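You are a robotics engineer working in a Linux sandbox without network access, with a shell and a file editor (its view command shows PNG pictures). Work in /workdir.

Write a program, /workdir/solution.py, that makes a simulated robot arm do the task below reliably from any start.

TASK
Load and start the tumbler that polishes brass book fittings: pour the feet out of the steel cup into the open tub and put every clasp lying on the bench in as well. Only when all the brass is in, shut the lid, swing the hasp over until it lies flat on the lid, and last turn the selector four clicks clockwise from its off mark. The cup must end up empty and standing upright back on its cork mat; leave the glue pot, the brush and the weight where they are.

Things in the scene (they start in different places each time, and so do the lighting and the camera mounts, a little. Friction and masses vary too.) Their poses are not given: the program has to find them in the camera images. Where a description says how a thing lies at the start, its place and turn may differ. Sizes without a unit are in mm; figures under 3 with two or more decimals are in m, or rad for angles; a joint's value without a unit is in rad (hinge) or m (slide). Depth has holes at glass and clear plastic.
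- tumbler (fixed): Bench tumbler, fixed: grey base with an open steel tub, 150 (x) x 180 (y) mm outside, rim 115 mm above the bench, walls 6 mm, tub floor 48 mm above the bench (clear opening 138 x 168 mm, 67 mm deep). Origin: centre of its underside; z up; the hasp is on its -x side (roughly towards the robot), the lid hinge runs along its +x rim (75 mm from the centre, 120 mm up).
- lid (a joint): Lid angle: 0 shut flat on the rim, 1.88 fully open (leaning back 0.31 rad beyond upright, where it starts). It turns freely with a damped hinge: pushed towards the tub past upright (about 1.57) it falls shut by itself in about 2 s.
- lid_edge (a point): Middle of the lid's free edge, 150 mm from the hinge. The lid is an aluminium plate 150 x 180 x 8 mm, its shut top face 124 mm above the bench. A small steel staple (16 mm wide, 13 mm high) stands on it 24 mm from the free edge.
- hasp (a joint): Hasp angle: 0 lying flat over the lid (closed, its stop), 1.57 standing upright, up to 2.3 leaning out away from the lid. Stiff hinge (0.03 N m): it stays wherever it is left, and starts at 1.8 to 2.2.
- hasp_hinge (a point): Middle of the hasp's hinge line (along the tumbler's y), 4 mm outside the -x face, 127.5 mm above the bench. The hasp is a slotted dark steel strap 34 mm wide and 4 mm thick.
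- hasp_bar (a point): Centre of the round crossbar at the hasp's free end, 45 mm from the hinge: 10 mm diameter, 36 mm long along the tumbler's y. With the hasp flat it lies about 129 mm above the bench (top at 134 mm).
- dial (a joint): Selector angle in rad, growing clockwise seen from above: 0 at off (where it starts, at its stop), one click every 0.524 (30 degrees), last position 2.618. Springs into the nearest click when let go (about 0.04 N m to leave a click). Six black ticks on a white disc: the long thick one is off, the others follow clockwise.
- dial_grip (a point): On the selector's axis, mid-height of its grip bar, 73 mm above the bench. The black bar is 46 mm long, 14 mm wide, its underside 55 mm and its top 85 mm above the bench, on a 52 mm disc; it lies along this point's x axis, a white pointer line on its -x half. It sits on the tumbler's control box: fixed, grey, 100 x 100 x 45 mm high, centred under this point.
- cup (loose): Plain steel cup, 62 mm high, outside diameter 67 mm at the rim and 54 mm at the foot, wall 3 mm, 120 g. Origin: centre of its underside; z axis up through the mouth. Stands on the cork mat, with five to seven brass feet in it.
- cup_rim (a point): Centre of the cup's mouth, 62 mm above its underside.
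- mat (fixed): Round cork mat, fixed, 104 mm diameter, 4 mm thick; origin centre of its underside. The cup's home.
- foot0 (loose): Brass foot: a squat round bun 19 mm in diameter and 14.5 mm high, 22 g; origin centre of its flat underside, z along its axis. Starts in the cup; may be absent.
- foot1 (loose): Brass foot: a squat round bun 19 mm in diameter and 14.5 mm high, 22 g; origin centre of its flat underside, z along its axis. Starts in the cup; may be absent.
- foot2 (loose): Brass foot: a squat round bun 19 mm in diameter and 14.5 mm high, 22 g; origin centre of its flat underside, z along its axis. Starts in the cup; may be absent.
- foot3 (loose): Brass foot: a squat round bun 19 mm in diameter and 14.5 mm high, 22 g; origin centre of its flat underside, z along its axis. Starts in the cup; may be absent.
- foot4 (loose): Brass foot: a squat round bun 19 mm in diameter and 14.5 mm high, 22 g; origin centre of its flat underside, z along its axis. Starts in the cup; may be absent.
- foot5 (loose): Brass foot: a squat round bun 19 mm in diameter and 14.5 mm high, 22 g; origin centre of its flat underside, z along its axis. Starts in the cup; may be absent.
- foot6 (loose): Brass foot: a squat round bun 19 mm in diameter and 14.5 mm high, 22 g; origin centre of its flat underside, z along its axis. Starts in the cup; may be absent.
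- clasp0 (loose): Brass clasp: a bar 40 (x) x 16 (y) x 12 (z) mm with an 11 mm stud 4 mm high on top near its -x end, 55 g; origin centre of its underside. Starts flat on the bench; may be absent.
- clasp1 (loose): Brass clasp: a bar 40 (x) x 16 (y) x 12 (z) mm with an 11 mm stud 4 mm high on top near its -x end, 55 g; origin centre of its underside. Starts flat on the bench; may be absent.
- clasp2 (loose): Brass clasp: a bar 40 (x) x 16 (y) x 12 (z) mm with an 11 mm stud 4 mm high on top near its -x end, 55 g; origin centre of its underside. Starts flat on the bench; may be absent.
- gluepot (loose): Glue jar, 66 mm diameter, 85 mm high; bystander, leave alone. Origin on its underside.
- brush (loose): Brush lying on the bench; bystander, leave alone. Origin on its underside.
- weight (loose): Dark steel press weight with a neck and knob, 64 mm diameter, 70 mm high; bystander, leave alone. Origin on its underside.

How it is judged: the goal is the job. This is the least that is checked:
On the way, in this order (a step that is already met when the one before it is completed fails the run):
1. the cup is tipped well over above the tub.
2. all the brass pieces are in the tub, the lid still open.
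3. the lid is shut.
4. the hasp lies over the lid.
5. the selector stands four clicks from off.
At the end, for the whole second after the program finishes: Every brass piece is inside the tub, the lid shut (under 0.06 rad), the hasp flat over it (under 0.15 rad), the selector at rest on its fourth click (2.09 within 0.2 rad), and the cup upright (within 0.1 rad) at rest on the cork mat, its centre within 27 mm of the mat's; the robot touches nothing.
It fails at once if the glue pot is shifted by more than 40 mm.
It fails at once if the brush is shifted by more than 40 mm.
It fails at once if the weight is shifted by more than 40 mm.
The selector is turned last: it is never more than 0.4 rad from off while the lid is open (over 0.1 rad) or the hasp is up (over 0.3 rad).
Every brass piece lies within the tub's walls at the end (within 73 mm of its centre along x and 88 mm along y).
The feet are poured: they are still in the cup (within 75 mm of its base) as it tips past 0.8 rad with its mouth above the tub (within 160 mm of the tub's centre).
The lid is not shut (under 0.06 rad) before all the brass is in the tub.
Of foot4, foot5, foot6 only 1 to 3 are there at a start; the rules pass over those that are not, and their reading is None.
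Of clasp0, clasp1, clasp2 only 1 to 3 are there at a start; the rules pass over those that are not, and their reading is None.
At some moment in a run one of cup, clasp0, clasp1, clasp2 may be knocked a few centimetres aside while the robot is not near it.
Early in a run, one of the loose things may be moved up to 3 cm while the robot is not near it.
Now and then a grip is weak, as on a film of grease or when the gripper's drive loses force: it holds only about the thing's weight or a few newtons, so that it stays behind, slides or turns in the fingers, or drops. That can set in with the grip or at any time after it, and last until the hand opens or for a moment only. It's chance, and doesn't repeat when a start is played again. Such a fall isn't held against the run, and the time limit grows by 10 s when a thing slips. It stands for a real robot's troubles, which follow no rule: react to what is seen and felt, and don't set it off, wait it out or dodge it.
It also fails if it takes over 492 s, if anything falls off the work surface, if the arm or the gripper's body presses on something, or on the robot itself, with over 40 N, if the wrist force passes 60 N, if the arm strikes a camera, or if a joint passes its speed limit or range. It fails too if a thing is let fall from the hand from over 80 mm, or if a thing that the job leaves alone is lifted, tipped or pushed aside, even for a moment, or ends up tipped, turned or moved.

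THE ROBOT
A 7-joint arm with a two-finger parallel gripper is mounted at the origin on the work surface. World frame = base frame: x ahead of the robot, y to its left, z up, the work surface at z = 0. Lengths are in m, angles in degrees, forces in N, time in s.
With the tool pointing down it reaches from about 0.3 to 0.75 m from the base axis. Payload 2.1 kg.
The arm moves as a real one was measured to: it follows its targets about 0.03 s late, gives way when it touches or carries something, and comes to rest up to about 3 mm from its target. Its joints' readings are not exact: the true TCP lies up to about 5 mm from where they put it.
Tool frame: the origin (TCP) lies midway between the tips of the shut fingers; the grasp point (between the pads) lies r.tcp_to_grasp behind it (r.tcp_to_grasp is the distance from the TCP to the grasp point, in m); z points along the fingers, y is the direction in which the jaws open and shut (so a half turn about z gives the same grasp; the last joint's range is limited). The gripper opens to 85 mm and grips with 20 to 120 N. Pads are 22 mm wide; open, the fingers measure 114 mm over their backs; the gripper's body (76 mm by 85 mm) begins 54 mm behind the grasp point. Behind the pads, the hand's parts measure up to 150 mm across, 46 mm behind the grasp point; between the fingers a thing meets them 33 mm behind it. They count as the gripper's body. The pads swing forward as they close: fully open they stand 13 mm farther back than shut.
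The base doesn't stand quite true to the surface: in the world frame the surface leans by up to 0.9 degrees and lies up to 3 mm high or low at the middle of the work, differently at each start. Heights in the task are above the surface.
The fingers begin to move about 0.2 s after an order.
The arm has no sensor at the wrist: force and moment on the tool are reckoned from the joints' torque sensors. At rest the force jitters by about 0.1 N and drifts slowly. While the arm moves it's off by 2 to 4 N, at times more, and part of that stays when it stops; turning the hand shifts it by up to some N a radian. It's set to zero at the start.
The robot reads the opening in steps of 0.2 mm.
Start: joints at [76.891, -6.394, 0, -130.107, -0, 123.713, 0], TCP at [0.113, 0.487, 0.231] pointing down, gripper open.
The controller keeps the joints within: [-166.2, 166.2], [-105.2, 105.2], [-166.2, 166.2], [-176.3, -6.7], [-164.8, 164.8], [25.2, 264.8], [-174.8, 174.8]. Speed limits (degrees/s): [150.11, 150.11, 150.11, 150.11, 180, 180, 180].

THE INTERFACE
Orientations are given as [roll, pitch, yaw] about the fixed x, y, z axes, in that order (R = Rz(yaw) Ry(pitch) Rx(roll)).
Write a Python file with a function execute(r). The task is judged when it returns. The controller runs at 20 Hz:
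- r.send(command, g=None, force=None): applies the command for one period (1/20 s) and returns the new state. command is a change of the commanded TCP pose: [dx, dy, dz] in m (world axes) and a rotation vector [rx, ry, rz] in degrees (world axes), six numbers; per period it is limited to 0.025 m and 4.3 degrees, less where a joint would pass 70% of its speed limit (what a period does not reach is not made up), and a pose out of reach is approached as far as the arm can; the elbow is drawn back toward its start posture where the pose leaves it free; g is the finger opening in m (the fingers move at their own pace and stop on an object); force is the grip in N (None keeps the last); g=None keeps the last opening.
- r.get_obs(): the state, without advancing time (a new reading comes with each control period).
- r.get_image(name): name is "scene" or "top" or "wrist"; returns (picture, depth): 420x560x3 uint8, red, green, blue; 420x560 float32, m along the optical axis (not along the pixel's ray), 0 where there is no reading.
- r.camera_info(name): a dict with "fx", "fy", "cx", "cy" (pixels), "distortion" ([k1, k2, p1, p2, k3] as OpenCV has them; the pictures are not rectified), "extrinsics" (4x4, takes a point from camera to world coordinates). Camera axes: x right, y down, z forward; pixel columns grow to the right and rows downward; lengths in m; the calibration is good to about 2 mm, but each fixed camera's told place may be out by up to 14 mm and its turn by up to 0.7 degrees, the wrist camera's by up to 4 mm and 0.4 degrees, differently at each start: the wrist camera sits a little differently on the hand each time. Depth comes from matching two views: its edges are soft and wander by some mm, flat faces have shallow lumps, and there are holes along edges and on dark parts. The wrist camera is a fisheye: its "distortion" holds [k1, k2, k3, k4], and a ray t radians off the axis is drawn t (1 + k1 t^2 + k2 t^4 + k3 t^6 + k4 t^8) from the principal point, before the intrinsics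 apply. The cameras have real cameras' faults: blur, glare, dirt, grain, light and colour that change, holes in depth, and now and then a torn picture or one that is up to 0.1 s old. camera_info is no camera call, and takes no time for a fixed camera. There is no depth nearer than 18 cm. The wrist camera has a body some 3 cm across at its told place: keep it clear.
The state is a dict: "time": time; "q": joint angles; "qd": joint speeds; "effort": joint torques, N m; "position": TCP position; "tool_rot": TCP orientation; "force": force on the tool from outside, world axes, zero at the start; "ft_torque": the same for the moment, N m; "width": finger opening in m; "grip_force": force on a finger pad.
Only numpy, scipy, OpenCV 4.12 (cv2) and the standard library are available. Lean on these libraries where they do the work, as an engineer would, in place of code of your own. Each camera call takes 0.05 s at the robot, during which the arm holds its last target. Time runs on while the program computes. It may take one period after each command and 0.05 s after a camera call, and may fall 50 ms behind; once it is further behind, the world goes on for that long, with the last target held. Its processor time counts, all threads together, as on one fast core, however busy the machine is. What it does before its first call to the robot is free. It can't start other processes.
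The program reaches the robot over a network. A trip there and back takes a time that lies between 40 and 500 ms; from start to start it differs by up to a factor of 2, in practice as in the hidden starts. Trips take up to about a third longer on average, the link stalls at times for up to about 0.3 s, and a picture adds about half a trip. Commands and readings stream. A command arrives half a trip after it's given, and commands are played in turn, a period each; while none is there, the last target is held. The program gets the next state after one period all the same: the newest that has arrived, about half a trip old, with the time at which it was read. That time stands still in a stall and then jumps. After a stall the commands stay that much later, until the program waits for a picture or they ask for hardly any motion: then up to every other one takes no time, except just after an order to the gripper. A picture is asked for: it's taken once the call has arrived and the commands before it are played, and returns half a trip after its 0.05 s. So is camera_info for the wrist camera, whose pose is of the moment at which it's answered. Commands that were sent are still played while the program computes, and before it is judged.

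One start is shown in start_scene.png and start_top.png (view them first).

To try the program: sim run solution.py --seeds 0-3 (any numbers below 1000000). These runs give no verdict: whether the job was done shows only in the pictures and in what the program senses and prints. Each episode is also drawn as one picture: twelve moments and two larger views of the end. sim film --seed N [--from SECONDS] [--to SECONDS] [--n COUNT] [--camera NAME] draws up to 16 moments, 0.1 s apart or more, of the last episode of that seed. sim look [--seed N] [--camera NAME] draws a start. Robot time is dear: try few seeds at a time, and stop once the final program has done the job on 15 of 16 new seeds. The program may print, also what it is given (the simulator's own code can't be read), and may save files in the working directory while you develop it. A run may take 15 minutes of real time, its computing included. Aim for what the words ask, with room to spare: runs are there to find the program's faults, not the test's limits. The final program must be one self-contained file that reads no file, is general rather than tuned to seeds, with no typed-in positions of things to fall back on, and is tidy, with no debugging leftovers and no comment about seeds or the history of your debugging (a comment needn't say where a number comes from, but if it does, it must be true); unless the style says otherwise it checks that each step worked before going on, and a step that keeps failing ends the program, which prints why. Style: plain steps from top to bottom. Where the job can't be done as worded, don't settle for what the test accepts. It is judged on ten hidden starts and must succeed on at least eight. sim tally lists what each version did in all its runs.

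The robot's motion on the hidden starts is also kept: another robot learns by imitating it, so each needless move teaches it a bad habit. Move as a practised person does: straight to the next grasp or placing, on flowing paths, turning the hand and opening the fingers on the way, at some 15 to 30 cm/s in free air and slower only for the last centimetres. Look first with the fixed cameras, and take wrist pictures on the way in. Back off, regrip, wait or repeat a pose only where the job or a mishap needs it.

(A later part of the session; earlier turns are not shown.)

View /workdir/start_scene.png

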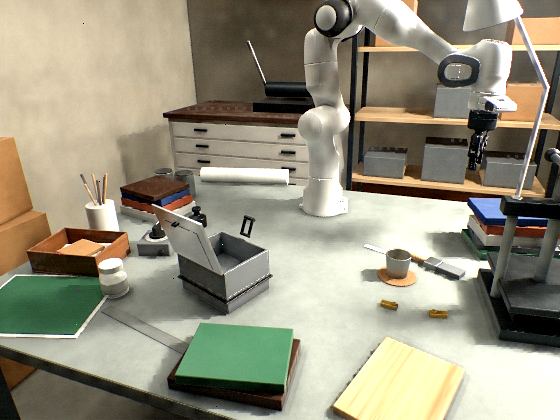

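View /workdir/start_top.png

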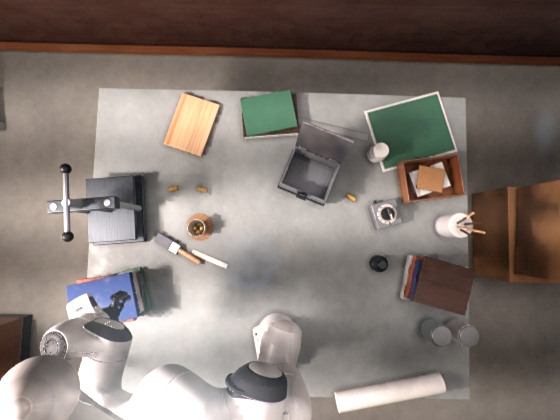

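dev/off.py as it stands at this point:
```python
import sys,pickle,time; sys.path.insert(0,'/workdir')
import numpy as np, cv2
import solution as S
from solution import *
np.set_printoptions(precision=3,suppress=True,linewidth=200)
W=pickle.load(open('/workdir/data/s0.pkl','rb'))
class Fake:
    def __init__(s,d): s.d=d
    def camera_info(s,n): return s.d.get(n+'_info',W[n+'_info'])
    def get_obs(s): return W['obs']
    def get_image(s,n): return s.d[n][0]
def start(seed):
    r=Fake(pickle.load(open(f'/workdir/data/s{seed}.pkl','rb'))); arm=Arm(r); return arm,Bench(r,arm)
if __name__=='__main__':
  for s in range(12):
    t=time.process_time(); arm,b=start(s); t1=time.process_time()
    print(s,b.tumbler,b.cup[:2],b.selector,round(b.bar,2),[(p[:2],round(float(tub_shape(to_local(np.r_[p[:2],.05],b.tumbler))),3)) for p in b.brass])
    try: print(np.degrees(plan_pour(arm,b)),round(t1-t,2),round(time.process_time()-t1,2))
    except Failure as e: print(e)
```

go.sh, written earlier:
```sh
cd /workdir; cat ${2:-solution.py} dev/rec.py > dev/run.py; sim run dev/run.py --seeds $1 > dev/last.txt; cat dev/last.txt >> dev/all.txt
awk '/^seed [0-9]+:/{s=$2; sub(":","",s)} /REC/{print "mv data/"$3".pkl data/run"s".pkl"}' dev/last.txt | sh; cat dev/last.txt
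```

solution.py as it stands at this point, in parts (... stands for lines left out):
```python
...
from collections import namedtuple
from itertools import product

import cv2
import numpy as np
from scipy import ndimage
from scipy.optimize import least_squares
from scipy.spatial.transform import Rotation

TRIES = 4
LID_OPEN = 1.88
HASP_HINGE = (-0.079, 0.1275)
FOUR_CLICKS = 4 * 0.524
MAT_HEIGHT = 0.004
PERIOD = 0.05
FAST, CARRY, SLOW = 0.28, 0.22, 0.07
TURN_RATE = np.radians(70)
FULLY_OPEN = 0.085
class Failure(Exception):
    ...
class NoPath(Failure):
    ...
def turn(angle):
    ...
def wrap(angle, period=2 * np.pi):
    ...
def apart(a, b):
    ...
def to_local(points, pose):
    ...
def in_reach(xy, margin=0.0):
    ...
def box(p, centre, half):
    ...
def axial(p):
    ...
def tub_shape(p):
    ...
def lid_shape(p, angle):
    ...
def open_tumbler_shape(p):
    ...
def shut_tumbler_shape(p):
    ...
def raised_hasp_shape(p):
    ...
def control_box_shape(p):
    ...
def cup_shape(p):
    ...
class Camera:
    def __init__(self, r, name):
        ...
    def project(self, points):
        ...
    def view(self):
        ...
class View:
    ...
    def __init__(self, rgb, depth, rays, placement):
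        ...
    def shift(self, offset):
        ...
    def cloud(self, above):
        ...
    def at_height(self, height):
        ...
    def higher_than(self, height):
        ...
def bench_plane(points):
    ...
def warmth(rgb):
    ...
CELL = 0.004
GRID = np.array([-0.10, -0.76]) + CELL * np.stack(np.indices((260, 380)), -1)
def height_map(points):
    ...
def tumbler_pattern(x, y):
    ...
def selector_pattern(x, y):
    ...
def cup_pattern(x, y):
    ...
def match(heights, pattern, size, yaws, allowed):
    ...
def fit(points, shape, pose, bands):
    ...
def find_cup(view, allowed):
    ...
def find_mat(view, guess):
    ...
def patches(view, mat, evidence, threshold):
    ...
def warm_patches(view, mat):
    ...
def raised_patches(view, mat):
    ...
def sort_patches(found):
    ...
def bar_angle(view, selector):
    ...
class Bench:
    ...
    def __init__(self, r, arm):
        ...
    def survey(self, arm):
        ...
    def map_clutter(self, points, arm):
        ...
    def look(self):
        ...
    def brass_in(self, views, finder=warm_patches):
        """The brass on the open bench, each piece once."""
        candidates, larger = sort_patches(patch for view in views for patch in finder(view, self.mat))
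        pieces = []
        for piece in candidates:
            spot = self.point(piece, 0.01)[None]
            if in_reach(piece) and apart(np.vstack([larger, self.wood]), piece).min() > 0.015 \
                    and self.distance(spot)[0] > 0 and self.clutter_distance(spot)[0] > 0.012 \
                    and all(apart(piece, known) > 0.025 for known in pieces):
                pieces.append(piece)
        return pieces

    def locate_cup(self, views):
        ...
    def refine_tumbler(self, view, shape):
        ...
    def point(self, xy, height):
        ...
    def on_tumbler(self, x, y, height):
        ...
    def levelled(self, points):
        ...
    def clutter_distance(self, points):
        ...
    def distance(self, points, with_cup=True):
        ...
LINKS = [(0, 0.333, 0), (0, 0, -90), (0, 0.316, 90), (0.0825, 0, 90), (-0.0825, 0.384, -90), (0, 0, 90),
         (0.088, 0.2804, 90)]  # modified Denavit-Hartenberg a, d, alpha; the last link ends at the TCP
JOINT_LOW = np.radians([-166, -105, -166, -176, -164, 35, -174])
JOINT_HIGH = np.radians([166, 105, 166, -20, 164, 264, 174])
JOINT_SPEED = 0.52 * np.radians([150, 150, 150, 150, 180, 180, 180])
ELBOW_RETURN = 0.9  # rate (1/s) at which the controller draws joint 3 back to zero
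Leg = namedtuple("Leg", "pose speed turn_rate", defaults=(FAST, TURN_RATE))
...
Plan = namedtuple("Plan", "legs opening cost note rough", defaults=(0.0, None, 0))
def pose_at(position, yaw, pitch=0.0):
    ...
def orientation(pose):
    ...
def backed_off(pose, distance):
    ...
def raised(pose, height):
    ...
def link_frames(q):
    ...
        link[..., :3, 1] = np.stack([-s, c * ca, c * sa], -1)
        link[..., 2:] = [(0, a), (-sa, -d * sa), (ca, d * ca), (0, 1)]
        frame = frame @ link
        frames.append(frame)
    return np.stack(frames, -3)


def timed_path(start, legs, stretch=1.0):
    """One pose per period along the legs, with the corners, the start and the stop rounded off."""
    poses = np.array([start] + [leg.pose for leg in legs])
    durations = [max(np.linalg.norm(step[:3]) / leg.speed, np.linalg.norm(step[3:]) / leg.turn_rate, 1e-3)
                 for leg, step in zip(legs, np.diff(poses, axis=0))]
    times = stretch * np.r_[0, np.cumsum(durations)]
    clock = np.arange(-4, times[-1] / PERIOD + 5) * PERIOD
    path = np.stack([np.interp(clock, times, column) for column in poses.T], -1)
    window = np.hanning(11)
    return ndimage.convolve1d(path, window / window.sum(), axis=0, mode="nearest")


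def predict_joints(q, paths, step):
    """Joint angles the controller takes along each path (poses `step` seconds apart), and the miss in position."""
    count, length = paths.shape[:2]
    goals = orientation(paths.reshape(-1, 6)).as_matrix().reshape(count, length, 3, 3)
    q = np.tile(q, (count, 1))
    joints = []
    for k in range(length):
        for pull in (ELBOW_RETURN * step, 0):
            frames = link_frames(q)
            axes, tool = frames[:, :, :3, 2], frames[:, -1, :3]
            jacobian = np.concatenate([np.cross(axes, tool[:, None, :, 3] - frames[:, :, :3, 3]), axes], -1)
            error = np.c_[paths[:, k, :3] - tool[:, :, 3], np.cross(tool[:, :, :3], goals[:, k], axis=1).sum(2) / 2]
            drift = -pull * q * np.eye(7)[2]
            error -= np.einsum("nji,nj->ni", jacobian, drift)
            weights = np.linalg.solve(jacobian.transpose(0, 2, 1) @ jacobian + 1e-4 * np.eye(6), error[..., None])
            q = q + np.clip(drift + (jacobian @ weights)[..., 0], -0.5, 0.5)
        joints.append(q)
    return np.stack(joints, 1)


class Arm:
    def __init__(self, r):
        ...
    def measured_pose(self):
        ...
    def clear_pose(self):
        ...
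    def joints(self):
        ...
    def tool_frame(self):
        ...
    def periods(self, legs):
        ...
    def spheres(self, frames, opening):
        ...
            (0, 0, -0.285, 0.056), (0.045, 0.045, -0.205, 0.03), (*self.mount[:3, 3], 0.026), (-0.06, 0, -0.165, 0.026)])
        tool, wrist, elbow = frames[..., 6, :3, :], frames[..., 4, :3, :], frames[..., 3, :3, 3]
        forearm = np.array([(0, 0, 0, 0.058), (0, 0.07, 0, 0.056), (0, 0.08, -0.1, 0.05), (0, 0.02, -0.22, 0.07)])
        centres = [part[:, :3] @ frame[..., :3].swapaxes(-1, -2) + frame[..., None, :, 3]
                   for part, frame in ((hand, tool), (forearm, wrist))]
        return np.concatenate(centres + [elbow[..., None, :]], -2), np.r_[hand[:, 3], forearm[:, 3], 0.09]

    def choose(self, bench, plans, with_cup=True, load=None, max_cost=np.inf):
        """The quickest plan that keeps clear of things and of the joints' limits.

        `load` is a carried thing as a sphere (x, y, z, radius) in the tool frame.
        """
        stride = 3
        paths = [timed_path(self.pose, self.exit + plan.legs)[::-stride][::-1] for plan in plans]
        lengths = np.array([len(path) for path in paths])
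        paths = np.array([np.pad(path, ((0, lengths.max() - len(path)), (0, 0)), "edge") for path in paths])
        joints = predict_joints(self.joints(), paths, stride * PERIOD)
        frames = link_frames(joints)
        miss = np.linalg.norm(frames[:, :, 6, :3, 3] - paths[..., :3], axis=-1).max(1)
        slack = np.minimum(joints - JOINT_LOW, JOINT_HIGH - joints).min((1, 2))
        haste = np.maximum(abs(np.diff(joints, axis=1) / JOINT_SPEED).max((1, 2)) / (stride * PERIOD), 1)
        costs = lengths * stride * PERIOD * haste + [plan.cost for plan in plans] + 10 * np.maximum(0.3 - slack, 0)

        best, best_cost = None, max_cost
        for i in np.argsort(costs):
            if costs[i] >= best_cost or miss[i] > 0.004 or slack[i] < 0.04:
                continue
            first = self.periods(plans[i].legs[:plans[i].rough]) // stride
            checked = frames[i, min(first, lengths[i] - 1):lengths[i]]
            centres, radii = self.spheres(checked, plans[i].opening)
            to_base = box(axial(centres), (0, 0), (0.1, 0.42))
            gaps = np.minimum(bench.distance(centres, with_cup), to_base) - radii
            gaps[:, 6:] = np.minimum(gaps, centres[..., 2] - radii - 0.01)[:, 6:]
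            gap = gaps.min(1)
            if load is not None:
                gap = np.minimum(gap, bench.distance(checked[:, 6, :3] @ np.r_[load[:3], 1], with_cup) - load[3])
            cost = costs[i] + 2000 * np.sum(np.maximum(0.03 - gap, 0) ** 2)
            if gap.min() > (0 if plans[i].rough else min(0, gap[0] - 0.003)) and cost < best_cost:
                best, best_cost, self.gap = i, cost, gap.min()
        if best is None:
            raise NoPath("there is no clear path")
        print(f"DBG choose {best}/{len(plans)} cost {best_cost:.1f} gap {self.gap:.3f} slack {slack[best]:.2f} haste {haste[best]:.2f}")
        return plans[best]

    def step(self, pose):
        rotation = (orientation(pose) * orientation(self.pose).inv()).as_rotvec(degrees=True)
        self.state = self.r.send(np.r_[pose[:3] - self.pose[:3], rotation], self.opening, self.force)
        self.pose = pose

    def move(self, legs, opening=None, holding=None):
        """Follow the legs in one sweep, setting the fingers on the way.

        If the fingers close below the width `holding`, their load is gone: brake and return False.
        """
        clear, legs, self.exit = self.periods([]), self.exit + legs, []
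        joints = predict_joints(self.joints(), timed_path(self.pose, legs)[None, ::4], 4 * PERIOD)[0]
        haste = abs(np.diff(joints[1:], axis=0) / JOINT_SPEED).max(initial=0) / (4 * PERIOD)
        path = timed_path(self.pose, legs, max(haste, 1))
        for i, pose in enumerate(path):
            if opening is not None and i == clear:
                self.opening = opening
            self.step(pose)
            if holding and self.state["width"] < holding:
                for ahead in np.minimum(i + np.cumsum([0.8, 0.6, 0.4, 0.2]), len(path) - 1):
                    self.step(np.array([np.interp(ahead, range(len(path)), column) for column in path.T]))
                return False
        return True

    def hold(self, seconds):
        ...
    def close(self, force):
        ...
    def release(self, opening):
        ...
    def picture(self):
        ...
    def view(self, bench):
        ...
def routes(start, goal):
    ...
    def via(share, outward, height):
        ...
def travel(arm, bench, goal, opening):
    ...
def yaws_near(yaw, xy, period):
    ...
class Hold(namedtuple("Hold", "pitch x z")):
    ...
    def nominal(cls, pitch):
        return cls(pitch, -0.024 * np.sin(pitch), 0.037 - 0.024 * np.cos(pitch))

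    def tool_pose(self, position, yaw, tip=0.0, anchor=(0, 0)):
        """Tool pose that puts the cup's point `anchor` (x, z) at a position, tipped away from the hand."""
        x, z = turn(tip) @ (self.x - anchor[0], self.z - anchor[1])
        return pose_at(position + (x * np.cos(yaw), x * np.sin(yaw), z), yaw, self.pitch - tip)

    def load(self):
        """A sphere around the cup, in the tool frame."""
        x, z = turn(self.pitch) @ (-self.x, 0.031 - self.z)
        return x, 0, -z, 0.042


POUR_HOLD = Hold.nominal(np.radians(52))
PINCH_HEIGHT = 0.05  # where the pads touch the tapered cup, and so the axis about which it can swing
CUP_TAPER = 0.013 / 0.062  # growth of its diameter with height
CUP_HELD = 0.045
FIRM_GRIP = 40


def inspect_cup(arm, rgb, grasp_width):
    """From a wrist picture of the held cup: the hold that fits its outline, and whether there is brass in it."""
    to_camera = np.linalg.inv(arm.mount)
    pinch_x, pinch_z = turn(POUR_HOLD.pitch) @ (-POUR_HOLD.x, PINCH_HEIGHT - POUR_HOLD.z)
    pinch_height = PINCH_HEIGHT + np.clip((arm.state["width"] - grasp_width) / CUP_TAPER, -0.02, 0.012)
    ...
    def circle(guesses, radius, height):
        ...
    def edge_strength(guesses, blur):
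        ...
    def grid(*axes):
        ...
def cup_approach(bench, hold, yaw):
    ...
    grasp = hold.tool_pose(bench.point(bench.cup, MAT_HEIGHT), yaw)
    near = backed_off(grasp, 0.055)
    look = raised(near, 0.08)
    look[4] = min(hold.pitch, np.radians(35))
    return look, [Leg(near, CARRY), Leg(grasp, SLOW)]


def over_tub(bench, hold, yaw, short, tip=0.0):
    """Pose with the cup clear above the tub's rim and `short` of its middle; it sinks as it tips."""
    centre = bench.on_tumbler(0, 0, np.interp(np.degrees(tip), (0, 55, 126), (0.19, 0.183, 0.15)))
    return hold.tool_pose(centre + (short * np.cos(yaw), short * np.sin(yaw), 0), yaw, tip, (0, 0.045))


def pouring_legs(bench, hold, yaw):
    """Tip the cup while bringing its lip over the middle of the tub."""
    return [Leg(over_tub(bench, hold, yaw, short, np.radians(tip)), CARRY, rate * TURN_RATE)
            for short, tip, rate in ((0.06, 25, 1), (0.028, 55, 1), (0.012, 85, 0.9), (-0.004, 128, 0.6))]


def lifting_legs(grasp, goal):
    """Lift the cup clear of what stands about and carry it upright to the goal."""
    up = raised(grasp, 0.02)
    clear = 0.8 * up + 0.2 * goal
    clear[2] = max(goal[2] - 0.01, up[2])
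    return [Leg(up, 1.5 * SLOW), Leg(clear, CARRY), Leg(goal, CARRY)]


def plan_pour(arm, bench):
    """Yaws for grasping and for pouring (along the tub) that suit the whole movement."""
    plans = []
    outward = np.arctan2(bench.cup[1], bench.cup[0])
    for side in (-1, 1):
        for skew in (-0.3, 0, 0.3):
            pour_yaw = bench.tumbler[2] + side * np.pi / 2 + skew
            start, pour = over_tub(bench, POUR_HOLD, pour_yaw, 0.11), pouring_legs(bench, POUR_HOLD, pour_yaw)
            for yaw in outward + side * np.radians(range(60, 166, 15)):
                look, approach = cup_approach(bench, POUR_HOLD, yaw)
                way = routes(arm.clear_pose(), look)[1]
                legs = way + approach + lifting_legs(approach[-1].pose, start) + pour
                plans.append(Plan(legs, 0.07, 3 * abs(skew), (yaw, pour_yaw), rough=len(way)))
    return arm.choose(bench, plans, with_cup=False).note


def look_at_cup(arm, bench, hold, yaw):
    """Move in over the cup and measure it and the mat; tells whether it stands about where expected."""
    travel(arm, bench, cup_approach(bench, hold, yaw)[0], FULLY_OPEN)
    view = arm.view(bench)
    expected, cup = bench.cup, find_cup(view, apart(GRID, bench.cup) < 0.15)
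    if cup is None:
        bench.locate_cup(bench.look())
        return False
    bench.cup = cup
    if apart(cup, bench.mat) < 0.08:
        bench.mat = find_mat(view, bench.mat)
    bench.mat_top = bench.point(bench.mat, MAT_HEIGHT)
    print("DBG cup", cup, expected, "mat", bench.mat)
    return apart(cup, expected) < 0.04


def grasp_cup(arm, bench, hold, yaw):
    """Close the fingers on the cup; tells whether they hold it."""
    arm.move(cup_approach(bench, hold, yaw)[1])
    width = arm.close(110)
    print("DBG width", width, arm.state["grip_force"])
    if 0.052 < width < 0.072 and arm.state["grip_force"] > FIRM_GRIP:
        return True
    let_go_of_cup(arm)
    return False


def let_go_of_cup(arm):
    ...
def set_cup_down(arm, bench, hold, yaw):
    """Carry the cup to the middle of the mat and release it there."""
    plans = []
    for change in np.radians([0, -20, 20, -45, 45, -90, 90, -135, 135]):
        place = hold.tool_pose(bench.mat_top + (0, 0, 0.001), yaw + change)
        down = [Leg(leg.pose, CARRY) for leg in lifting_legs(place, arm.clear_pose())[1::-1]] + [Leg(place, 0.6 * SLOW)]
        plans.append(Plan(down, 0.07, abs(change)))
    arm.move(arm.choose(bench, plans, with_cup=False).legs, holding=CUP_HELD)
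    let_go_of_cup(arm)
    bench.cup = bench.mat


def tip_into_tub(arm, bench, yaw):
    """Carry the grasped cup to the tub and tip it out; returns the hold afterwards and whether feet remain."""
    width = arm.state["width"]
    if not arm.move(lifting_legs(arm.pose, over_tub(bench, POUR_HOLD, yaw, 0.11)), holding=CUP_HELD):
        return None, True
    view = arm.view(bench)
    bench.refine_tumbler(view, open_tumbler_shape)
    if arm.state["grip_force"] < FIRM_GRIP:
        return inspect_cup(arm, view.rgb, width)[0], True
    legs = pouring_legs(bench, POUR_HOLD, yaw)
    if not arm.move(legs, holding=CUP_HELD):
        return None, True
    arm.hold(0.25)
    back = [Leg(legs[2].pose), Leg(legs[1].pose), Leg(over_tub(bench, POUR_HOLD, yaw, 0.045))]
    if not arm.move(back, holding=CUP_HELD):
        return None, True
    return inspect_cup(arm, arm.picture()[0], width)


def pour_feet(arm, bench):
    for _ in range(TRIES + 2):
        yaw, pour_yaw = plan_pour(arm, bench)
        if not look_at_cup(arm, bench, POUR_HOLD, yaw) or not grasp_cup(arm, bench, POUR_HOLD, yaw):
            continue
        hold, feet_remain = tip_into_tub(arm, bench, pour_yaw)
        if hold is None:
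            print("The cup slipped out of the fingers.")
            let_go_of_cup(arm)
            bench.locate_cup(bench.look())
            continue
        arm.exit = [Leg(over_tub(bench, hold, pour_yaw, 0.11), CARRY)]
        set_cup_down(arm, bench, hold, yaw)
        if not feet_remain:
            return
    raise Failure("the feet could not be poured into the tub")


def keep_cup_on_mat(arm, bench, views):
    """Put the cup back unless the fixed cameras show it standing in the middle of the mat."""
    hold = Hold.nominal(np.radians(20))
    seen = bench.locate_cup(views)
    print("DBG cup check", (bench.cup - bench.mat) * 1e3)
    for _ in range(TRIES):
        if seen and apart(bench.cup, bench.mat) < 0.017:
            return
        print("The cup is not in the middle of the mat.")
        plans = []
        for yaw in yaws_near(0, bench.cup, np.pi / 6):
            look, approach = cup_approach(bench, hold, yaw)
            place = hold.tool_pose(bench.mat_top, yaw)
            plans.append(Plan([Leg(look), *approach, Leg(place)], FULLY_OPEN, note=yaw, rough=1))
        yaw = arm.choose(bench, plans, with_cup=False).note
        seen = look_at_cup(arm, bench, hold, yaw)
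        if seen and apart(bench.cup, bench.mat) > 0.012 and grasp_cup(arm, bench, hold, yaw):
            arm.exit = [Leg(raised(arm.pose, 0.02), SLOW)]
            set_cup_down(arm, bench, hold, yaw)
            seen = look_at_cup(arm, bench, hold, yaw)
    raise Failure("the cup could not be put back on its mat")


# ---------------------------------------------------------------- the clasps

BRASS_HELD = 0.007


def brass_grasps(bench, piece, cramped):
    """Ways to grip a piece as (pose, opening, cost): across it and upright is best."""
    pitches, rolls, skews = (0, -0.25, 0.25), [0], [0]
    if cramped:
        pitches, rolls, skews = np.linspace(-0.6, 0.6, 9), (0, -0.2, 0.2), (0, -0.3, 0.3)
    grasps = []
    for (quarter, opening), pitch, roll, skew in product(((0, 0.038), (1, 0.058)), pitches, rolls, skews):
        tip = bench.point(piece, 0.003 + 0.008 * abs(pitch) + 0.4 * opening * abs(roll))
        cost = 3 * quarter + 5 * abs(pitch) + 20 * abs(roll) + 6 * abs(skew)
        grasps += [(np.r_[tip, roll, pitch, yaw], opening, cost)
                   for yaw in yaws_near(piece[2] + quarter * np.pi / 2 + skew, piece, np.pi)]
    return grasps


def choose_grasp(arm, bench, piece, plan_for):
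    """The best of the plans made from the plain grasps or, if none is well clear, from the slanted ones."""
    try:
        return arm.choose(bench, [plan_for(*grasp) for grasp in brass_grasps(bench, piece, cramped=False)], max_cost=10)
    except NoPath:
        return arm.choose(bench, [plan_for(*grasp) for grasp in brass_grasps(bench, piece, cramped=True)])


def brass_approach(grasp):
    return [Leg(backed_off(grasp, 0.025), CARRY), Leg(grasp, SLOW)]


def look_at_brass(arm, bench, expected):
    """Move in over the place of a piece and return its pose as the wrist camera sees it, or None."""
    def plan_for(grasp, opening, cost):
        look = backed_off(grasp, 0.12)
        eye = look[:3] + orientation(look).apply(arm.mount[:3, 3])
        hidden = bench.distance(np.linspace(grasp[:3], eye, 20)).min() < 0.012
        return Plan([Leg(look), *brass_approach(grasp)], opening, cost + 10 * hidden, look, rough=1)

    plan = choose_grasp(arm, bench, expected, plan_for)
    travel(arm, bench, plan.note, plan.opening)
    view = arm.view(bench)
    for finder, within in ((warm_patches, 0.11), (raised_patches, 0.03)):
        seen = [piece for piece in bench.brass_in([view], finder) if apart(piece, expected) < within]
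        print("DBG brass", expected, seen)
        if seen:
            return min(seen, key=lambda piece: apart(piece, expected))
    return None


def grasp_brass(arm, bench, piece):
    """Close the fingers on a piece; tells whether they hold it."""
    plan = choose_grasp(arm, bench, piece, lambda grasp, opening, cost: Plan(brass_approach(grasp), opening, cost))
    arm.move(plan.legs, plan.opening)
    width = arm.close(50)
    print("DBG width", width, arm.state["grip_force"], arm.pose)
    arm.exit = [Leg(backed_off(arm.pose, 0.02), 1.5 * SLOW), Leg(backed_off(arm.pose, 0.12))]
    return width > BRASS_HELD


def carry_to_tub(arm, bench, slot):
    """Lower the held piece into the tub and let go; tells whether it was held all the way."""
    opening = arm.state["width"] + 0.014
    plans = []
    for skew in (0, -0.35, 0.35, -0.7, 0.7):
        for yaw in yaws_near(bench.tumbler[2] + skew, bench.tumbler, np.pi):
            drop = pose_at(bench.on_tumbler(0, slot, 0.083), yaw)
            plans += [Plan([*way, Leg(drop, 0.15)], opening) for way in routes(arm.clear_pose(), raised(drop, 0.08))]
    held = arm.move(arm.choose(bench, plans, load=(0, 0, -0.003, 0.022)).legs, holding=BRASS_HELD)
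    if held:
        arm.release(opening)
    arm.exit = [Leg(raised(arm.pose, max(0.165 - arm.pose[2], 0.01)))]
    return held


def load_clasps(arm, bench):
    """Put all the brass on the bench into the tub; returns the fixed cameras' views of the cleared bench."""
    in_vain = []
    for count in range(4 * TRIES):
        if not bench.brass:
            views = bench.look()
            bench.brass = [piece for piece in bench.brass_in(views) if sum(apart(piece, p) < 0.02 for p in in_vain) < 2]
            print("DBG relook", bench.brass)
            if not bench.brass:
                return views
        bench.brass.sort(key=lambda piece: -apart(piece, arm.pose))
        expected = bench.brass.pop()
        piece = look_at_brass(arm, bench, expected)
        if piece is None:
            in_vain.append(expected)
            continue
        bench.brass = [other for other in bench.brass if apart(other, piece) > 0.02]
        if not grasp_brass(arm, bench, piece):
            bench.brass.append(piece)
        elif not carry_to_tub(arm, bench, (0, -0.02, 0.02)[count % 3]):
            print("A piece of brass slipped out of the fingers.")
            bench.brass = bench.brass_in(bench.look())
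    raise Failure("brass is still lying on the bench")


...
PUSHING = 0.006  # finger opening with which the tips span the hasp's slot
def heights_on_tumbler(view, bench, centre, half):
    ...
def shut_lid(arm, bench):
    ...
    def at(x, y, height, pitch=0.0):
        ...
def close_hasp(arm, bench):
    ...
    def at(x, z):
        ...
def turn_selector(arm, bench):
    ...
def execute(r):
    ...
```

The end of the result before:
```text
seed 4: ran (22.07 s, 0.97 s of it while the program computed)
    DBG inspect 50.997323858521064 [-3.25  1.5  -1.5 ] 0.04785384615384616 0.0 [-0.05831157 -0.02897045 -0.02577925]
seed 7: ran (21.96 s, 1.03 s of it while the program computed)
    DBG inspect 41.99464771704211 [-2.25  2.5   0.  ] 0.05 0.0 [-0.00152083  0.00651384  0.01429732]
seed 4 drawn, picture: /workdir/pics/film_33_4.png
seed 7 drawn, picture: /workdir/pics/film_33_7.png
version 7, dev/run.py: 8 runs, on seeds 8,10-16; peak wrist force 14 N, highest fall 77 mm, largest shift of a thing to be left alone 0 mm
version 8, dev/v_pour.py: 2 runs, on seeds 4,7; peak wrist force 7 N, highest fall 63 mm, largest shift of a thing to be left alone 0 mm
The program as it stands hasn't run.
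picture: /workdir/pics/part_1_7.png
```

```bash
cd /workdir; python3 - <<'E'
import pickle,glob,numpy as np
for f in sorted(glob.glob('data/run*.pkl')):
  L=pickle.load(open(f,'rb'))['log']; out=[]
  for k in range(20,len(L)):
    if all(l[1]==0 for l in L[k-20:k+1]) and max(l[3]['grip_force'] for l in L[k-10:k])>20 and L[k][3]['grip_force']<.6*L[k][2]: out.append(round(L[k][3]['time'],1))
  if out: print(f,out)
s=open('solution.py').read()
def rep(a,b):
    global s
    assert s.count(a)==1,(s.count(a),a); s=s.replace(a,b)
def between(a,b,new):
    global s
    i=s.index(a); j=s.index(b,i) if b else len(s); s=s[:i]+new+s[j:]
rep("from scipy.spatial.transform","from scipy.spatial import cKDTree\nfrom scipy.spatial.transform")
between("def timed_path","def predict_joints",'''def interpolate(at, times, poses):
    return np.stack([np.interp(at, times, column) for column in poses.T], -1)


def timed_path(start, legs):
    """One pose per period along the legs, with the corners, the start and the stop rounded off."""
    poses = np.array([start] + [leg.pose for leg in legs])
    durations = [max(np.linalg.norm(step[:3]) / leg.speed, np.linalg.norm(step[3:]) / leg.turn_rate, 1e-3)
                 for leg, step in zip(legs, np.diff(poses, axis=0))]
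    times = np.r_[0, np.cumsum(durations)]
    path = interpolate(np.arange(-4, times[-1] / PERIOD + 5) * PERIOD, times, poses)
    window = np.hanning(11)
    return ndimage.convolve1d(path, window / window.sum(), axis=0, mode="nearest")


''')
rep('''"""Joint angles the controller takes along each path (poses `step` seconds apart), and the miss in position."""''','''"""Joint angles that the controller takes along each path, whose poses are `step` seconds apart."""''')
between("    def choose(","    def step(",'''    def gaps(self, bench, frames, opening, with_cup, load, nearby):
        """The least clearance at each of a series of arm postures."""
        centres, radii = self.spheres(frames, opening)
        to_base = box(axial(centres), (0, 0), (0.1, 0.42))
        gaps = np.minimum(bench.distance(centres, with_cup), to_base) - radii
        gaps[:, 6:] = np.minimum(gaps, centres[..., 2] - radii - 0.01)[:, 6:]
        if nearby is not None:
            gaps = np.minimum(gaps, nearby.query(bench.levelled(centres), distance_upper_bound=0.1)[0] - radii)
        if load:
            gaps = np.c_[gaps, bench.distance(frames[:, 6, :3, 3], with_cup) - load]
        return gaps.min(1)

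    def choose(self, bench, plans, margin=0.0, with_cup=True, load=0.0, nearby=None):
        """The quickest plan that keeps well clear of things and of the joints' limits.

        `load` is the radius of a thing carried at the TCP, `nearby` a tree of further points to avoid.
        """
        stride = 3
        paths = [timed_path(self.pose, self.exit + plan.legs)[::-stride][::-1] for plan in plans]
        lengths = np.array([len(path) for path in paths])
        paths = np.array([np.pad(path, ((0, lengths.max() - len(path)), (0, 0)), "edge") for path in paths])
        joints = predict_joints(self.joints(), paths, stride * PERIOD)
        frames = link_frames(joints)
        miss = np.linalg.norm(frames[:, :, 6, :3, 3] - paths[..., :3], axis=-1).max(1)
        slack = np.minimum(joints - JOINT_LOW, JOINT_HIGH - joints).min((1, 2))
        haste = np.maximum(abs(np.diff(joints, axis=1) / JOINT_SPEED).max((1, 2)) / (stride * PERIOD), 1)
        costs = lengths * stride * PERIOD * haste + [plan.cost for plan in plans] + 10 * np.maximum(0.3 - slack, 0)

        best, best_cost = None, np.inf
        for i in np.argsort(costs):
            plan = plans[i]
            if costs[i] >= best_cost or miss[i] > 0.004 or slack[i] < 0.04:
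                continue
            first = min(self.periods(plan.legs[:plan.rough]) // stride, lengths[i] - 1)
            gaps = self.gaps(bench, frames[i, first:lengths[i]], plan.opening, with_cup, load, nearby)
            needed = margin if plan.rough else min(margin, gaps[0] - 0.003)
            cost = costs[i] + 2500 * np.sum(np.maximum(0.027 - gaps, 0) ** 2)
            if gaps.min() > needed and cost < best_cost:
                best, best_cost = plan, cost
                self.gap, self.dbg_i = gaps.min(), i  # DBG
        if best is None:
            raise NoPath("there is no clear path")
        print(f"DBG choose {self.dbg_i}/{len(plans)} cost {best_cost:.1f} gap {self.gap:.3f} slack {slack[self.dbg_i]:.2f} haste {haste[self.dbg_i]:.2f}")
        return best

''')
between("    def move(self","    def hold(",'''    def move(self, legs, opening=None, until=None):
        """Follow the legs in one sweep, setting the fingers on the way and easing off where a joint would race.

        Returns None, or the state for which `until` was true and the arm braked.
        """
        clear, legs, self.exit = self.periods([]), self.exit + legs, []
        path = timed_path(self.pose, legs)
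        joints = predict_joints(self.joints(), path[None, ::2], 2 * PERIOD)[0]
        haste = np.maximum(abs(np.gradient(joints, 2 * PERIOD, axis=0) / JOINT_SPEED).max(1), 1)
        clock = np.cumsum(ndimage.uniform_filter1d(ndimage.maximum_filter1d(haste.repeat(2), 9), 7)[:len(path)])
        for tick in range(1, int(np.ceil(clock[-1])) + 1):
            if opening is not None and tick >= clock[clear] - 1:
                self.opening = opening
            self.step(interpolate(tick, clock, path))
            if until and until(self.state):
                state = self.state
                for pose in interpolate(tick + np.cumsum([0.8, 0.6, 0.4, 0.2]), clock, path):
                    self.step(pose)
                return state
        return None

''')
between("    def load(self)","POUR_HOLD = ","\n")
rep("CUP_HELD = 0.045\nFIRM_GRIP = 40\n",'''CUP_LIP = (-0.0335, 0.062)


def cup_lost(state):
    return state["width"] < 0.045


def cup_loose(state):
    return state["grip_force"] < 40
''')
rep('''if 0.052 < width < 0.072 and arm.state["grip_force"] > FIRM_GRIP:''','''if 0.052 < width < 0.072 and not cup_loose(arm.state):''')
between("def over_tub","def lifting_legs",'''def over_tub(bench, hold, yaw, short, height=0.207, tip=0.0):
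    """Pose with the cup's lip at a height and `short` of the tub's middle; by default upright and clear of the rim."""
    lip = bench.on_tumbler(-0.002, 0, height) + (short * np.cos(yaw), short * np.sin(yaw), 0)
    return hold.tool_pose(lip, yaw, tip, CUP_LIP)


def pouring_legs(bench, yaw):
    """Tip the cup while its lip dips into the middle of the tub, so that the feet have a short fall."""
    course = [(0.02, 0.183, 30, 1), (-0.006, 0.135, 55, 0.9), (-0.01, 0.102, 76, 0.7), (-0.008, 0.099, 108, 0.6),
              (-0.004, 0.11, 126, 0.6)]
    return [Leg(over_tub(bench, POUR_HOLD, yaw, short, height, np.radians(tip)), CARRY, rate * TURN_RATE)
            for short, height, tip, rate in course]


''')
rep("over_tub(bench, POUR_HOLD, pour_yaw, 0.11), pouring_legs(bench, POUR_HOLD, pour_yaw)","over_tub(bench, POUR_HOLD, pour_yaw, 0.075), pouring_legs(bench, pour_yaw)")
rep("Plan(legs, 0.07, 3","Plan(legs, 0.066, 3")
rep('''    if apart(cup, bench.mat) < 0.08:
        bench.mat = find_mat(view, bench.mat)
''','''    mat = find_mat(view, bench.mat)
    if apart(mat, bench.mat) < 0.035:
        bench.mat = mat
''')
rep(".legs, holding=CUP_HELD)\n    let_go",".legs, until=cup_lost)\n    let_go")
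between("def tip_into_tub","def keep_cup_on_mat",'''def tip_into_tub(arm, bench, yaw):
    """Carry the grasped cup to the tub and tip it out, giving up if the grip fades; ends with the cup upright."""
    if arm.move(lifting_legs(arm.pose, over_tub(bench, POUR_HOLD, yaw, 0.075)), until=cup_lost):
        return
    bench.refine_tumbler(arm.view(bench), open_tumbler_shape)
    if cup_loose(arm.state):
        return
    if not arm.move(pouring_legs(bench, yaw), until=cup_loose):
        arm.hold(0.25)
    arm.move([Leg(over_tub(bench, POUR_HOLD, yaw, 0.01), CARRY)])


def pour_feet(arm, bench):
    """Empty the cup into the tub and stand it back on the mat."""
    for _ in range(2 * TRIES):
        yaw, pour_yaw = plan_pour(arm, bench)
        if not look_at_cup(arm, bench, POUR_HOLD, yaw) or not grasp_cup(arm, bench, POUR_HOLD, yaw):
            continue
        grasp_width = arm.state["width"]
        tip_into_tub(arm, bench, pour_yaw)
        if cup_lost(arm.state):
            print("The cup slipped out of the fingers.")
            let_go_of_cup(arm)
            continue
        hold, feet_remain = inspect_cup(arm, arm.picture()[0], grasp_width)
        arm.exit = [Leg(over_tub(bench, hold, pour_yaw, 0.075), CARRY)]
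        set_cup_down(arm, bench, hold, yaw)
        if not feet_remain:
            print("The feet are poured.")
            return
        print("There are still feet in the cup.")
    raise Failure("the feet could not be poured into the tub")


''')
rep("BRASS_HELD = 0.007\n",'''def brass_lost(state):
    return state["width"] < 0.007
''')
rep("3 * quarter","4 * quarter")
between("def choose_grasp","def brass_approach",'''def choose_grasp(arm, bench, piece, plan_for, nearby=None):
    """The best of the plans made from the plain grasps or, if none is well clear, from the slanted ones."""
    try:
        return arm.choose(bench, [plan_for(*g) for g in brass_grasps(bench, piece, False)], 0.008, nearby=nearby)
    except NoPath:
        return arm.choose(bench, [plan_for(*g) for g in brass_grasps(bench, piece, True)], -0.002, nearby=nearby)


''')
between("def look_at_brass","def carry_to_tub",'''def look_at_brass(arm, bench, expected):
    """Move in over the place of a piece; returns its pose as the wrist camera sees it, or None, and the view."""
    def plan_for(grasp, opening, cost):
        look = backed_off(grasp, 0.12)
        eye = look[:3] + orientation(look).apply(arm.mount[:3, 3])
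        hidden = bench.distance(np.linspace(grasp[:3], eye, 20)).min() < 0.012
        return Plan([Leg(look), *brass_approach(grasp)], opening, cost + 10 * hidden, look, rough=1)

    plan = choose_grasp(arm, bench, expected, plan_for)
    travel(arm, bench, plan.note, plan.opening)
    view = arm.view(bench)
    for finder, within in ((warm_patches, 0.11), (raised_patches, 0.03)):
        seen = [piece for piece in bench.brass_in([view], finder) if apart(piece, expected) < within]
        print("DBG brass", expected, seen)
        if seen:
            return min(seen, key=lambda piece: apart(piece, expected)), view
    return None, view


def grasp_brass(arm, bench, piece, view):
    """Close the fingers on a piece, keeping off whatever else the view shows; tells whether they hold it."""
    solid = ndimage.binary_erosion(view.higher_than(0.008), np.ones((3, 3)))
    others = view.points[::2, ::2][solid[::2, ::2]]
    others = others[box(to_local(others, piece), 0, (0.022, 0.012, 0.02)) > 0.004]
    plan = choose_grasp(arm, bench, piece, lambda grasp, opening, cost: Plan(brass_approach(grasp), opening, cost),
                        cKDTree(others))
    arm.move(plan.legs, plan.opening)
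    arm.close(50)
    print("DBG width", arm.state["width"], arm.state["grip_force"], arm.pose)
    arm.exit = [Leg(backed_off(arm.pose, 0.02), 1.5 * SLOW), Leg(backed_off(arm.pose, 0.12))]
    return not brass_lost(arm.state)


''')
rep('''"""Lower the held piece into the tub and let go; tells whether it was held all the way."""''','''"""Lower the held piece into the tub and let go; returns None, or the place at which it slipped out before."""''')
between("    held = arm.move(","def load_clasps",'''    lost = arm.move(arm.choose(bench, plans, load=0.02).legs, until=brass_lost)
    if not lost:
        arm.release(opening)
    if not lost or apart(arm.pose, bench.tumbler) < 0.1:
        arm.exit = [Leg(raised(arm.pose, max(0.165 - arm.pose[2], 0.01)))]
    return lost["position"][:2] if lost else None


''')
between("        piece = look_at_brass(",'    raise Failure("brass is still','''        piece, view = look_at_brass(arm, bench, expected)
        if piece is None:
            in_vain.append(expected)
            continue
        bench.brass = [other for other in bench.brass if apart(other, piece) > 0.02]
        if not grasp_brass(arm, bench, piece, view):
            print("The fingers missed a piece of brass.")
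            bench.brass.append(piece)
            continue
        lost_at = carry_to_tub(arm, bench, (0, -0.02, 0.02)[count % 3])
        if lost_at is None:
            print("A piece of brass is in the tub.")
            continue
        print("A piece of brass slipped out of the fingers.")
        if apart(lost_at, piece) < 0.04:
            bench.brass.append(piece)
        else:
            bench.brass = bench.brass_in(bench.look())
''')
rep("if in_reach(piece) and apart","if in_reach(piece, 0.03) and apart")
open('solution.py','w').write(s)
E
cd dev; export OMP_NUM_THREADS=1 OPENBLAS_NUM_THREADS=1;  python3 off.py | sed 's/array//g' | cut -c1-200; cd ..; sh dev/go.sh 4,7,8,15 | grep -v -e 'choose 0/' -e drawn -e turned -e printed -e tumbler -e selector -e REC; sim tally | tail -2
```

```text
data/run12.pkl [49.4]
data/run13.pkl [28.0, 28.1, 28.2, 28.2, 28.3, 28.3, 28.3, 28.4, 28.4, 28.5, 36.7, 36.8, 36.8, 36.9, 36.9, 36.9, 36.9, 37.0, 37.0, 37.1]
data/run9.pkl [31.9, 31.9, 31.9]
0 [ 0.598 -0.049 -0.193] [0.576 0.204] [ 0.376 -0.264  0.   ] 3.01 [(([0.465, 0.387]), 0.342), (([0.523, 0.333]), 0.28), (([ 0.588, -0.262]), 0.121)]
DBG choose 33/48 cost 17.7 gap 0.005 slack 0.56 haste 1.00
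[94.5  78.94] 0.89 0.1
1 [ 0.524 -0.103 -0.737] [0.468 0.34 ] [ 0.296 -0.344 -0.524] 2.59 [(([0.489, 0.182]), 0.173)]
DBG choose 36/48 cost 19.1 gap 0.005 slack 0.36 haste 1.14
[155.955  47.769] 0.82 0.1
2 [ 0.521  0.1   -0.217] [0.518 0.321] [ 0.44  -0.164 -0.524] 2.74 [(([0.626, 0.366]), 0.193)]
DBG choose 36/48 cost 17.6 gap 0.005 slack 0.39 haste 1.00
[151.822  77.545] 0.79 0.1
3 [ 0.523 -0.097 -0.217] [0.427 0.187] [ 0.316 -0.352 -0.785] 2.3 [(([0.466, 0.361]), 0.354), (([ 0.565, -0.322]), 0.122), (([0.553, 0.261]), 0.266)]
DBG choose 33/48 cost 17.6 gap 0.005 slack 0.45 haste 1.00
[98.638 77.559] 0.81 0.1
4 [ 0.543  0.055 -0.126] [ 0.378 -0.206] [0.444 0.384 0.262] -2.92 [(([0.539, 0.363]), 0.215)]
DBG choose 10/48 cost 18.8 gap 0.005 slack 0.43 haste 1.00
[-118.553  -97.247] 0.78 0.09
5 [ 0.548  0.13  -0.055] [ 0.405 -0.22 ] [ 0.42   0.384 -0.524] 2.87 [(([0.559, 0.367]), 0.147)]
DBG choose 8/48 cost 19.2 gap 0.005 slack 0.51 haste 1.00
[-88.54  -93.144] 0.78 0.1
6 [ 0.571  0.063 -0.193] [ 0.488 -0.34 ] [ 0.564  0.38  -0.262] 2.97 [(([ 0.537, -0.24 ]), 0.214), (([0.582, 0.213]), 0.059)]
DBG choose 10/48 cost 19.7 gap 0.005 slack 0.46 haste 1.00
[-124.861 -101.041] 0.78 0.11
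7 [ 0.54   0.011 -0.406] [0.525 0.358] [ 0.392 -0.284  0.   ] -3.01 [(([ 0.515, -0.173]), 0.089), (([0.631, 0.191]), 0.112)]
DBG choose 36/48 cost 17.8 gap 0.005 slack 0.40 haste 1.00
[154.304  66.739] 0.81 0.1
8 [0.554 0.067 0.554] [ 0.354 -0.366] [0.412 0.268 0.262] -2.84 [(([0.528, 0.333]), 0.156), (([ 0.558, -0.283]), 0.235), (([0.674, 0.228]), 0.111)]
DBG choose 11/48 cost 20.7 gap 0.005 slack 0.42 haste 1.05
[-150.898  -58.237] 0.82 0.1
9 [0.512 0.073 0.156] [ 0.509 -0.371] [0.444 0.392 0.262] -2.82 [(([0.603, 0.265]), 0.097)]
DBG choose 12/48 cost 20.0 gap 0.005 slack 0.43 haste 1.00
[-156.033  -81.068] 0.82 0.11
10 [0.526 0.118 0.341] [ 0.332 -0.36 ] [0.412 0.396 0.   ] -3.06 [(([0.529, 0.358]), 0.136), (([0.571, 0.287]), 0.059), (([ 0.663, -0.187]), 0.243)]
DBG choose 11/48 cost 20.5 gap 0.005 slack 0.41 haste 1.00
[-152.262  -70.484] 0.82 0.1
11 [ 0.552 -0.    -0.37 ] [0.41  0.223] [ 0.364 -0.268  0.   ] 3.03 [(([0.439, 0.342]), 0.243), (([0.578, 0.164]), 0.072), (([ 0.508, -0.26 ]), 0.169)]
DBG choose 34/48 cost 17.5 gap 0.005 slack 0.43 haste 1.00
[118.549  68.821] 0.77 0.1
seed 4: ran (52.18 s, 1.35 s of it while the program computed)
  peaks (forces smoothed over 0.04 s; joint_speed as a share of its limit): {'wrist_N': 14.7, 'joint_speed': 0.56}
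    2.0 DBG choose 10/48 cost 18.8 gap 0.005 slack 0.42 haste 1.00
    2.0 DBG choose 2/12 cost 3.3 gap 0.065 slack 0.41 haste 1.00
    6.0 DBG cup [ 0.3809 -0.2048] [ 0.3767 -0.2063] mat [ 0.3702 -0.203 ]
    8.7 DBG width 0.0603 115.21710796194384
    17.5 DBG inspect 53.00267614147894 [-2.5  1.  -1. ] 0.04785384615384616 0.0 [-0.0584 -0.0297 -0.0263]
    20.5 The feet are poured.
    20.5 DBG choose 6/12 cost 8.1 gap 0.031 slack 0.68 haste 1.00
    20.5 DBG choose 4/12 cost 3.5 gap 0.025 slack 0.52 haste 1.00
    24.6 DBG brass [0.537  0.358  1.6412] [array([0.5537, 0.3528, 1.7046])]
    27.6 DBG width 0.0144 52.23511040210724 [ 0.5537  0.3528 -0.002   0.      0.     -1.437 ]
    27.6 DBG choose 13/96 cost 3.3 gap 0.015 slack 0.82 haste 1.00
    30.7 A piece of brass is in the tub.
    32.0 DBG relook []
    32.0 DBG cup check [-0.0122 -4.0132]
    36.6 DBG lid 6637 0.12378832697868347
    40.8 DBG hasp 0.12408342957496643 929 [0.0083 0.0099] 0
    45.1 DBG width 0.0135 30.52857220172882
    50.7 DBG cup check [-0.9953 -4.8833]
    50.7 Done.
seed 7: ran (57.18 s, 1.55 s of it while the program computed)
  peaks (forces smoothed over 0.04 s; joint_speed as a share of its limit): {'wrist_N': 11.35, 'joint_speed': 0.57}
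    2.2 DBG choose 36/48 cost 17.8 gap 0.005 slack 0.40 haste 1.00
    4.9 DBG cup [0.5217 0.3555] [0.5255 0.3555] mat [0.5208 0.355 ]
    7.4 DBG width 0.060524999999999995 117.38911361899227
    16.9 DBG inspect 48.99197157556319 [-1.75  2.75 -3.5 ] 0.04678076923076926 0.0 [-0.001  0.006  0.012]
    20.1 The feet are poured.
    20.1 DBG choose 1/9 cost 2.9 gap 0.025 slack 0.99 haste 1.00
    20.1 DBG choose 1/12 cost 2.0 gap 0.026 slack 0.98 haste 1.00
    22.8 DBG brass [0.6292 0.1867 1.8315] [array([0.6337, 0.1873, 1.8073])]
    22.8 DBG choose 1/9 cost 1.4 gap 0.025 slack 1.15 haste 1.00
    25.0 DBG width 0.014175 51.890748739242554 [0.6337 0.1873 0.0053 0.     0.     1.8073]
    25.0 DBG choose 97/108 cost 3.5 gap 0.015 slack 0.81 haste 1.00
    28.3 A piece of brass is in the tub.
    28.3 DBG choose 1/12 cost 2.4 gap 0.024 slack 0.81 haste 1.00
    30.5 DBG brass [ 0.5146 -0.1743  0.8716] [array([ 0.523 , -0.1793,  1.0086])]
    30.5 DBG choose 1/9 cost 2.4 gap 0.018 slack 0.84 haste 1.00
    32.6 DBG width 0.014175 51.53654158115387 [ 0.523  -0.1793  0.0002  0.      0.      1.0086]
    32.7 DBG choose 97/108 cost 2.9 gap 0.015 slack 0.78 haste 1.00
    35.4 A piece of brass is in the tub.
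    36.6 DBG relook []
    36.6 DBG cup check [3.2477 4.9705]
    41.2 DBG lid 6581 0.12414771318435669
    45.5 DBG hasp 0.12421222031116486 987 [0.0079 0.0099] 0
    45.5 DBG choose 12/24 cost 3.5 gap 0.067 slack 0.61 haste 1.00
    50.0 DBG width 0.0135 28.672444224357605
    55.6 DBG cup check [2.2702 5.0935]
    55.6 Done.
seed 8: ran (73.22 s, 1.97 s of it while the program computed)
  peaks (forces smoothed over 0.04 s; joint_speed as a share of its limit): {'wrist_N': 8.89, 'joint_speed': 0.63}
    2.2 DBG choose 11/48 cost 20.5 gap 0.005 slack 0.42 haste 1.03
    2.2 DBG choose 3/12 cost 3.8 gap 0.084 slack 0.42 haste 1.00
    6.7 DBG cup [ 0.3469 -0.358 ] [ 0.3523 -0.3647] mat [ 0.3386 -0.3627]
    9.3 DBG width 0.060975 117.79502910096198
    19.2 DBG inspect 48.010704565915766 [-1.25  2.5   0.  ] 0.04785384615384613 0.0 [-0.0594 -0.0285 -0.0202]
    23.1 The feet are poured.
    23.1 DBG choose 3/12 cost 2.2 gap 0.029 slack 0.75 haste 1.07
    26.0 DBG brass [ 0.5579 -0.2789 -2.714 ] [array([ 0.5524, -0.2745, -2.7442])]
    28.2 DBG width 0.014175 51.76921248435974 [ 0.5524 -0.2745  0.0006  0.      0.     -2.7442]
    28.3 DBG choose 85/108 cost 3.7 gap 0.015 slack 0.75 haste 1.00
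    31.6 A piece of brass is in the tub.
    31.8 DBG choose 33/297 cost 9.8 gap 0.007 slack 0.45 haste 1.62
    31.8 DBG choose 8/12 cost 5.7 gap 0.051 slack 0.21 haste 1.77
    35.9 DBG brass [0.674  0.2318 0.8188] [array([0.6667, 0.2392, 0.945 ])]
    36.1 DBG choose 36/324 cost 4.9 gap 0.012 slack 0.22 haste 1.00
    38.3 DBG width 0.013949999999999999 51.09906613826752 [ 0.6667  0.2392  0.001   0.     -0.3    -2.1965]
    38.4 DBG choose 68/108 cost 8.9 gap 0.015 slack 0.09 haste 1.45
    43.3 A piece of brass is in the tub.
    43.3 DBG choose 1/12 cost 2.0 gap 0.023 slack 0.91 haste 1.00
    45.9 DBG brass [ 0.5276  0.3366 -2.8442] [array([ 0.5233,  0.4138, -2.6369])]
    48.4 DBG width 0.014175 52.224828600883484 [0.5233 0.4138 0.0002 0.     0.     0.5047]
    48.4 DBG choose 61/108 cost 3.5 gap 0.015 slack 0.84 haste 1.00
    51.7 A piece of brass is in the tub.
    52.8 DBG relook []
    52.8 DBG cup check [-2.7393 -1.777 ]
    57.6 DBG lid 6696 0.12405239045619965
    61.8 DBG hasp 0.12388309091329575 933 [0.0084 0.01  ] 0
    66.1 DBG width 0.0135 31.607213616371155
    71.7 DBG cup check [-2.7233 -1.0052]
    71.7 Done.
seed 15: ran (58.53 s, 1.37 s of it while the program computed)
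  peaks (forces smoothed over 0.04 s; joint_speed as a share of its limit): {'wrist_N': 7.24, 'joint_speed': 0.52}
    1.9 DBG choose 36/48 cost 17.7 gap 0.005 slack 0.53 haste 1.00
    4.8 DBG cup [0.559  0.2648] [0.5619 0.2661] mat [0.547  0.2663]
    7.5 DBG width 0.0603 117.58897674037144
    16.3 DBG inspect 53.00267614147894 [-2.75  4.75 -1.5 ] 0.04785384615384616 0.0 [-0.0076  0.0245  0.0291]
    19.2 The feet are poured.
    19.2 DBG choose 7/12 cost 7.3 gap 0.029 slack 0.94 haste 1.00
    19.2 DBG choose 4/12 cost 2.6 gap 0.028 slack 0.92 haste 1.00
    22.4 DBG brass [0.5801 0.3487 2.5251] [array([0.4973, 0.3684, 1.0634]), array([0.5804, 0.3448, 2.1744])]
    22.5 DBG choose 5/9 cost 3.8 gap 0.017 slack 1.11 haste 1.00
    25.4 DBG width 0.013725 50.130831599235535 [0.5804 0.3448 0.0063 0.     0.25   2.1744]
    25.4 DBG choose 85/96 cost 3.7 gap 0.015 slack 1.03 haste 1.00
    28.8 A piece of brass is in the tub.
    28.8 DBG choose 1/12 cost 2.9 gap 0.034 slack 1.01 haste 1.00
    31.5 DBG brass [0.492  0.3763 1.033 ] [array([0.4955, 0.3697, 1.0252])]
    31.5 DBG choose 1/12 cost 1.4 gap 0.027 slack 1.11 haste 1.00
    33.6 DBG width 0.014175 51.226744651794434 [0.4955 0.3697 0.0046 0.     0.     1.0252]
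    33.7 DBG choose 85/96 cost 3.4 gap 0.015 slack 1.01 haste 1.00
    37.0 A piece of brass is in the tub.
    38.3 DBG relook []
    38.3 DBG cup check [8.3218 6.7692]
    43.0 DBG lid 6413 0.123776376247406
    47.2 DBG hasp 0.12365779280662537 943 [0.0085 0.0102] 0
    51.5 DBG width 0.013275 30.057038068771362
    57.0 DBG cup check [7.9584 5.0165]
    57.0 Done.
4 run
version 9, dev/run.py: 4 runs, on seeds 4,7-8,15; peak wrist force 15 N, highest fall 43 mm, largest shift of a thing to be left alone 0 mm
The program as it stands hasn't run.
```

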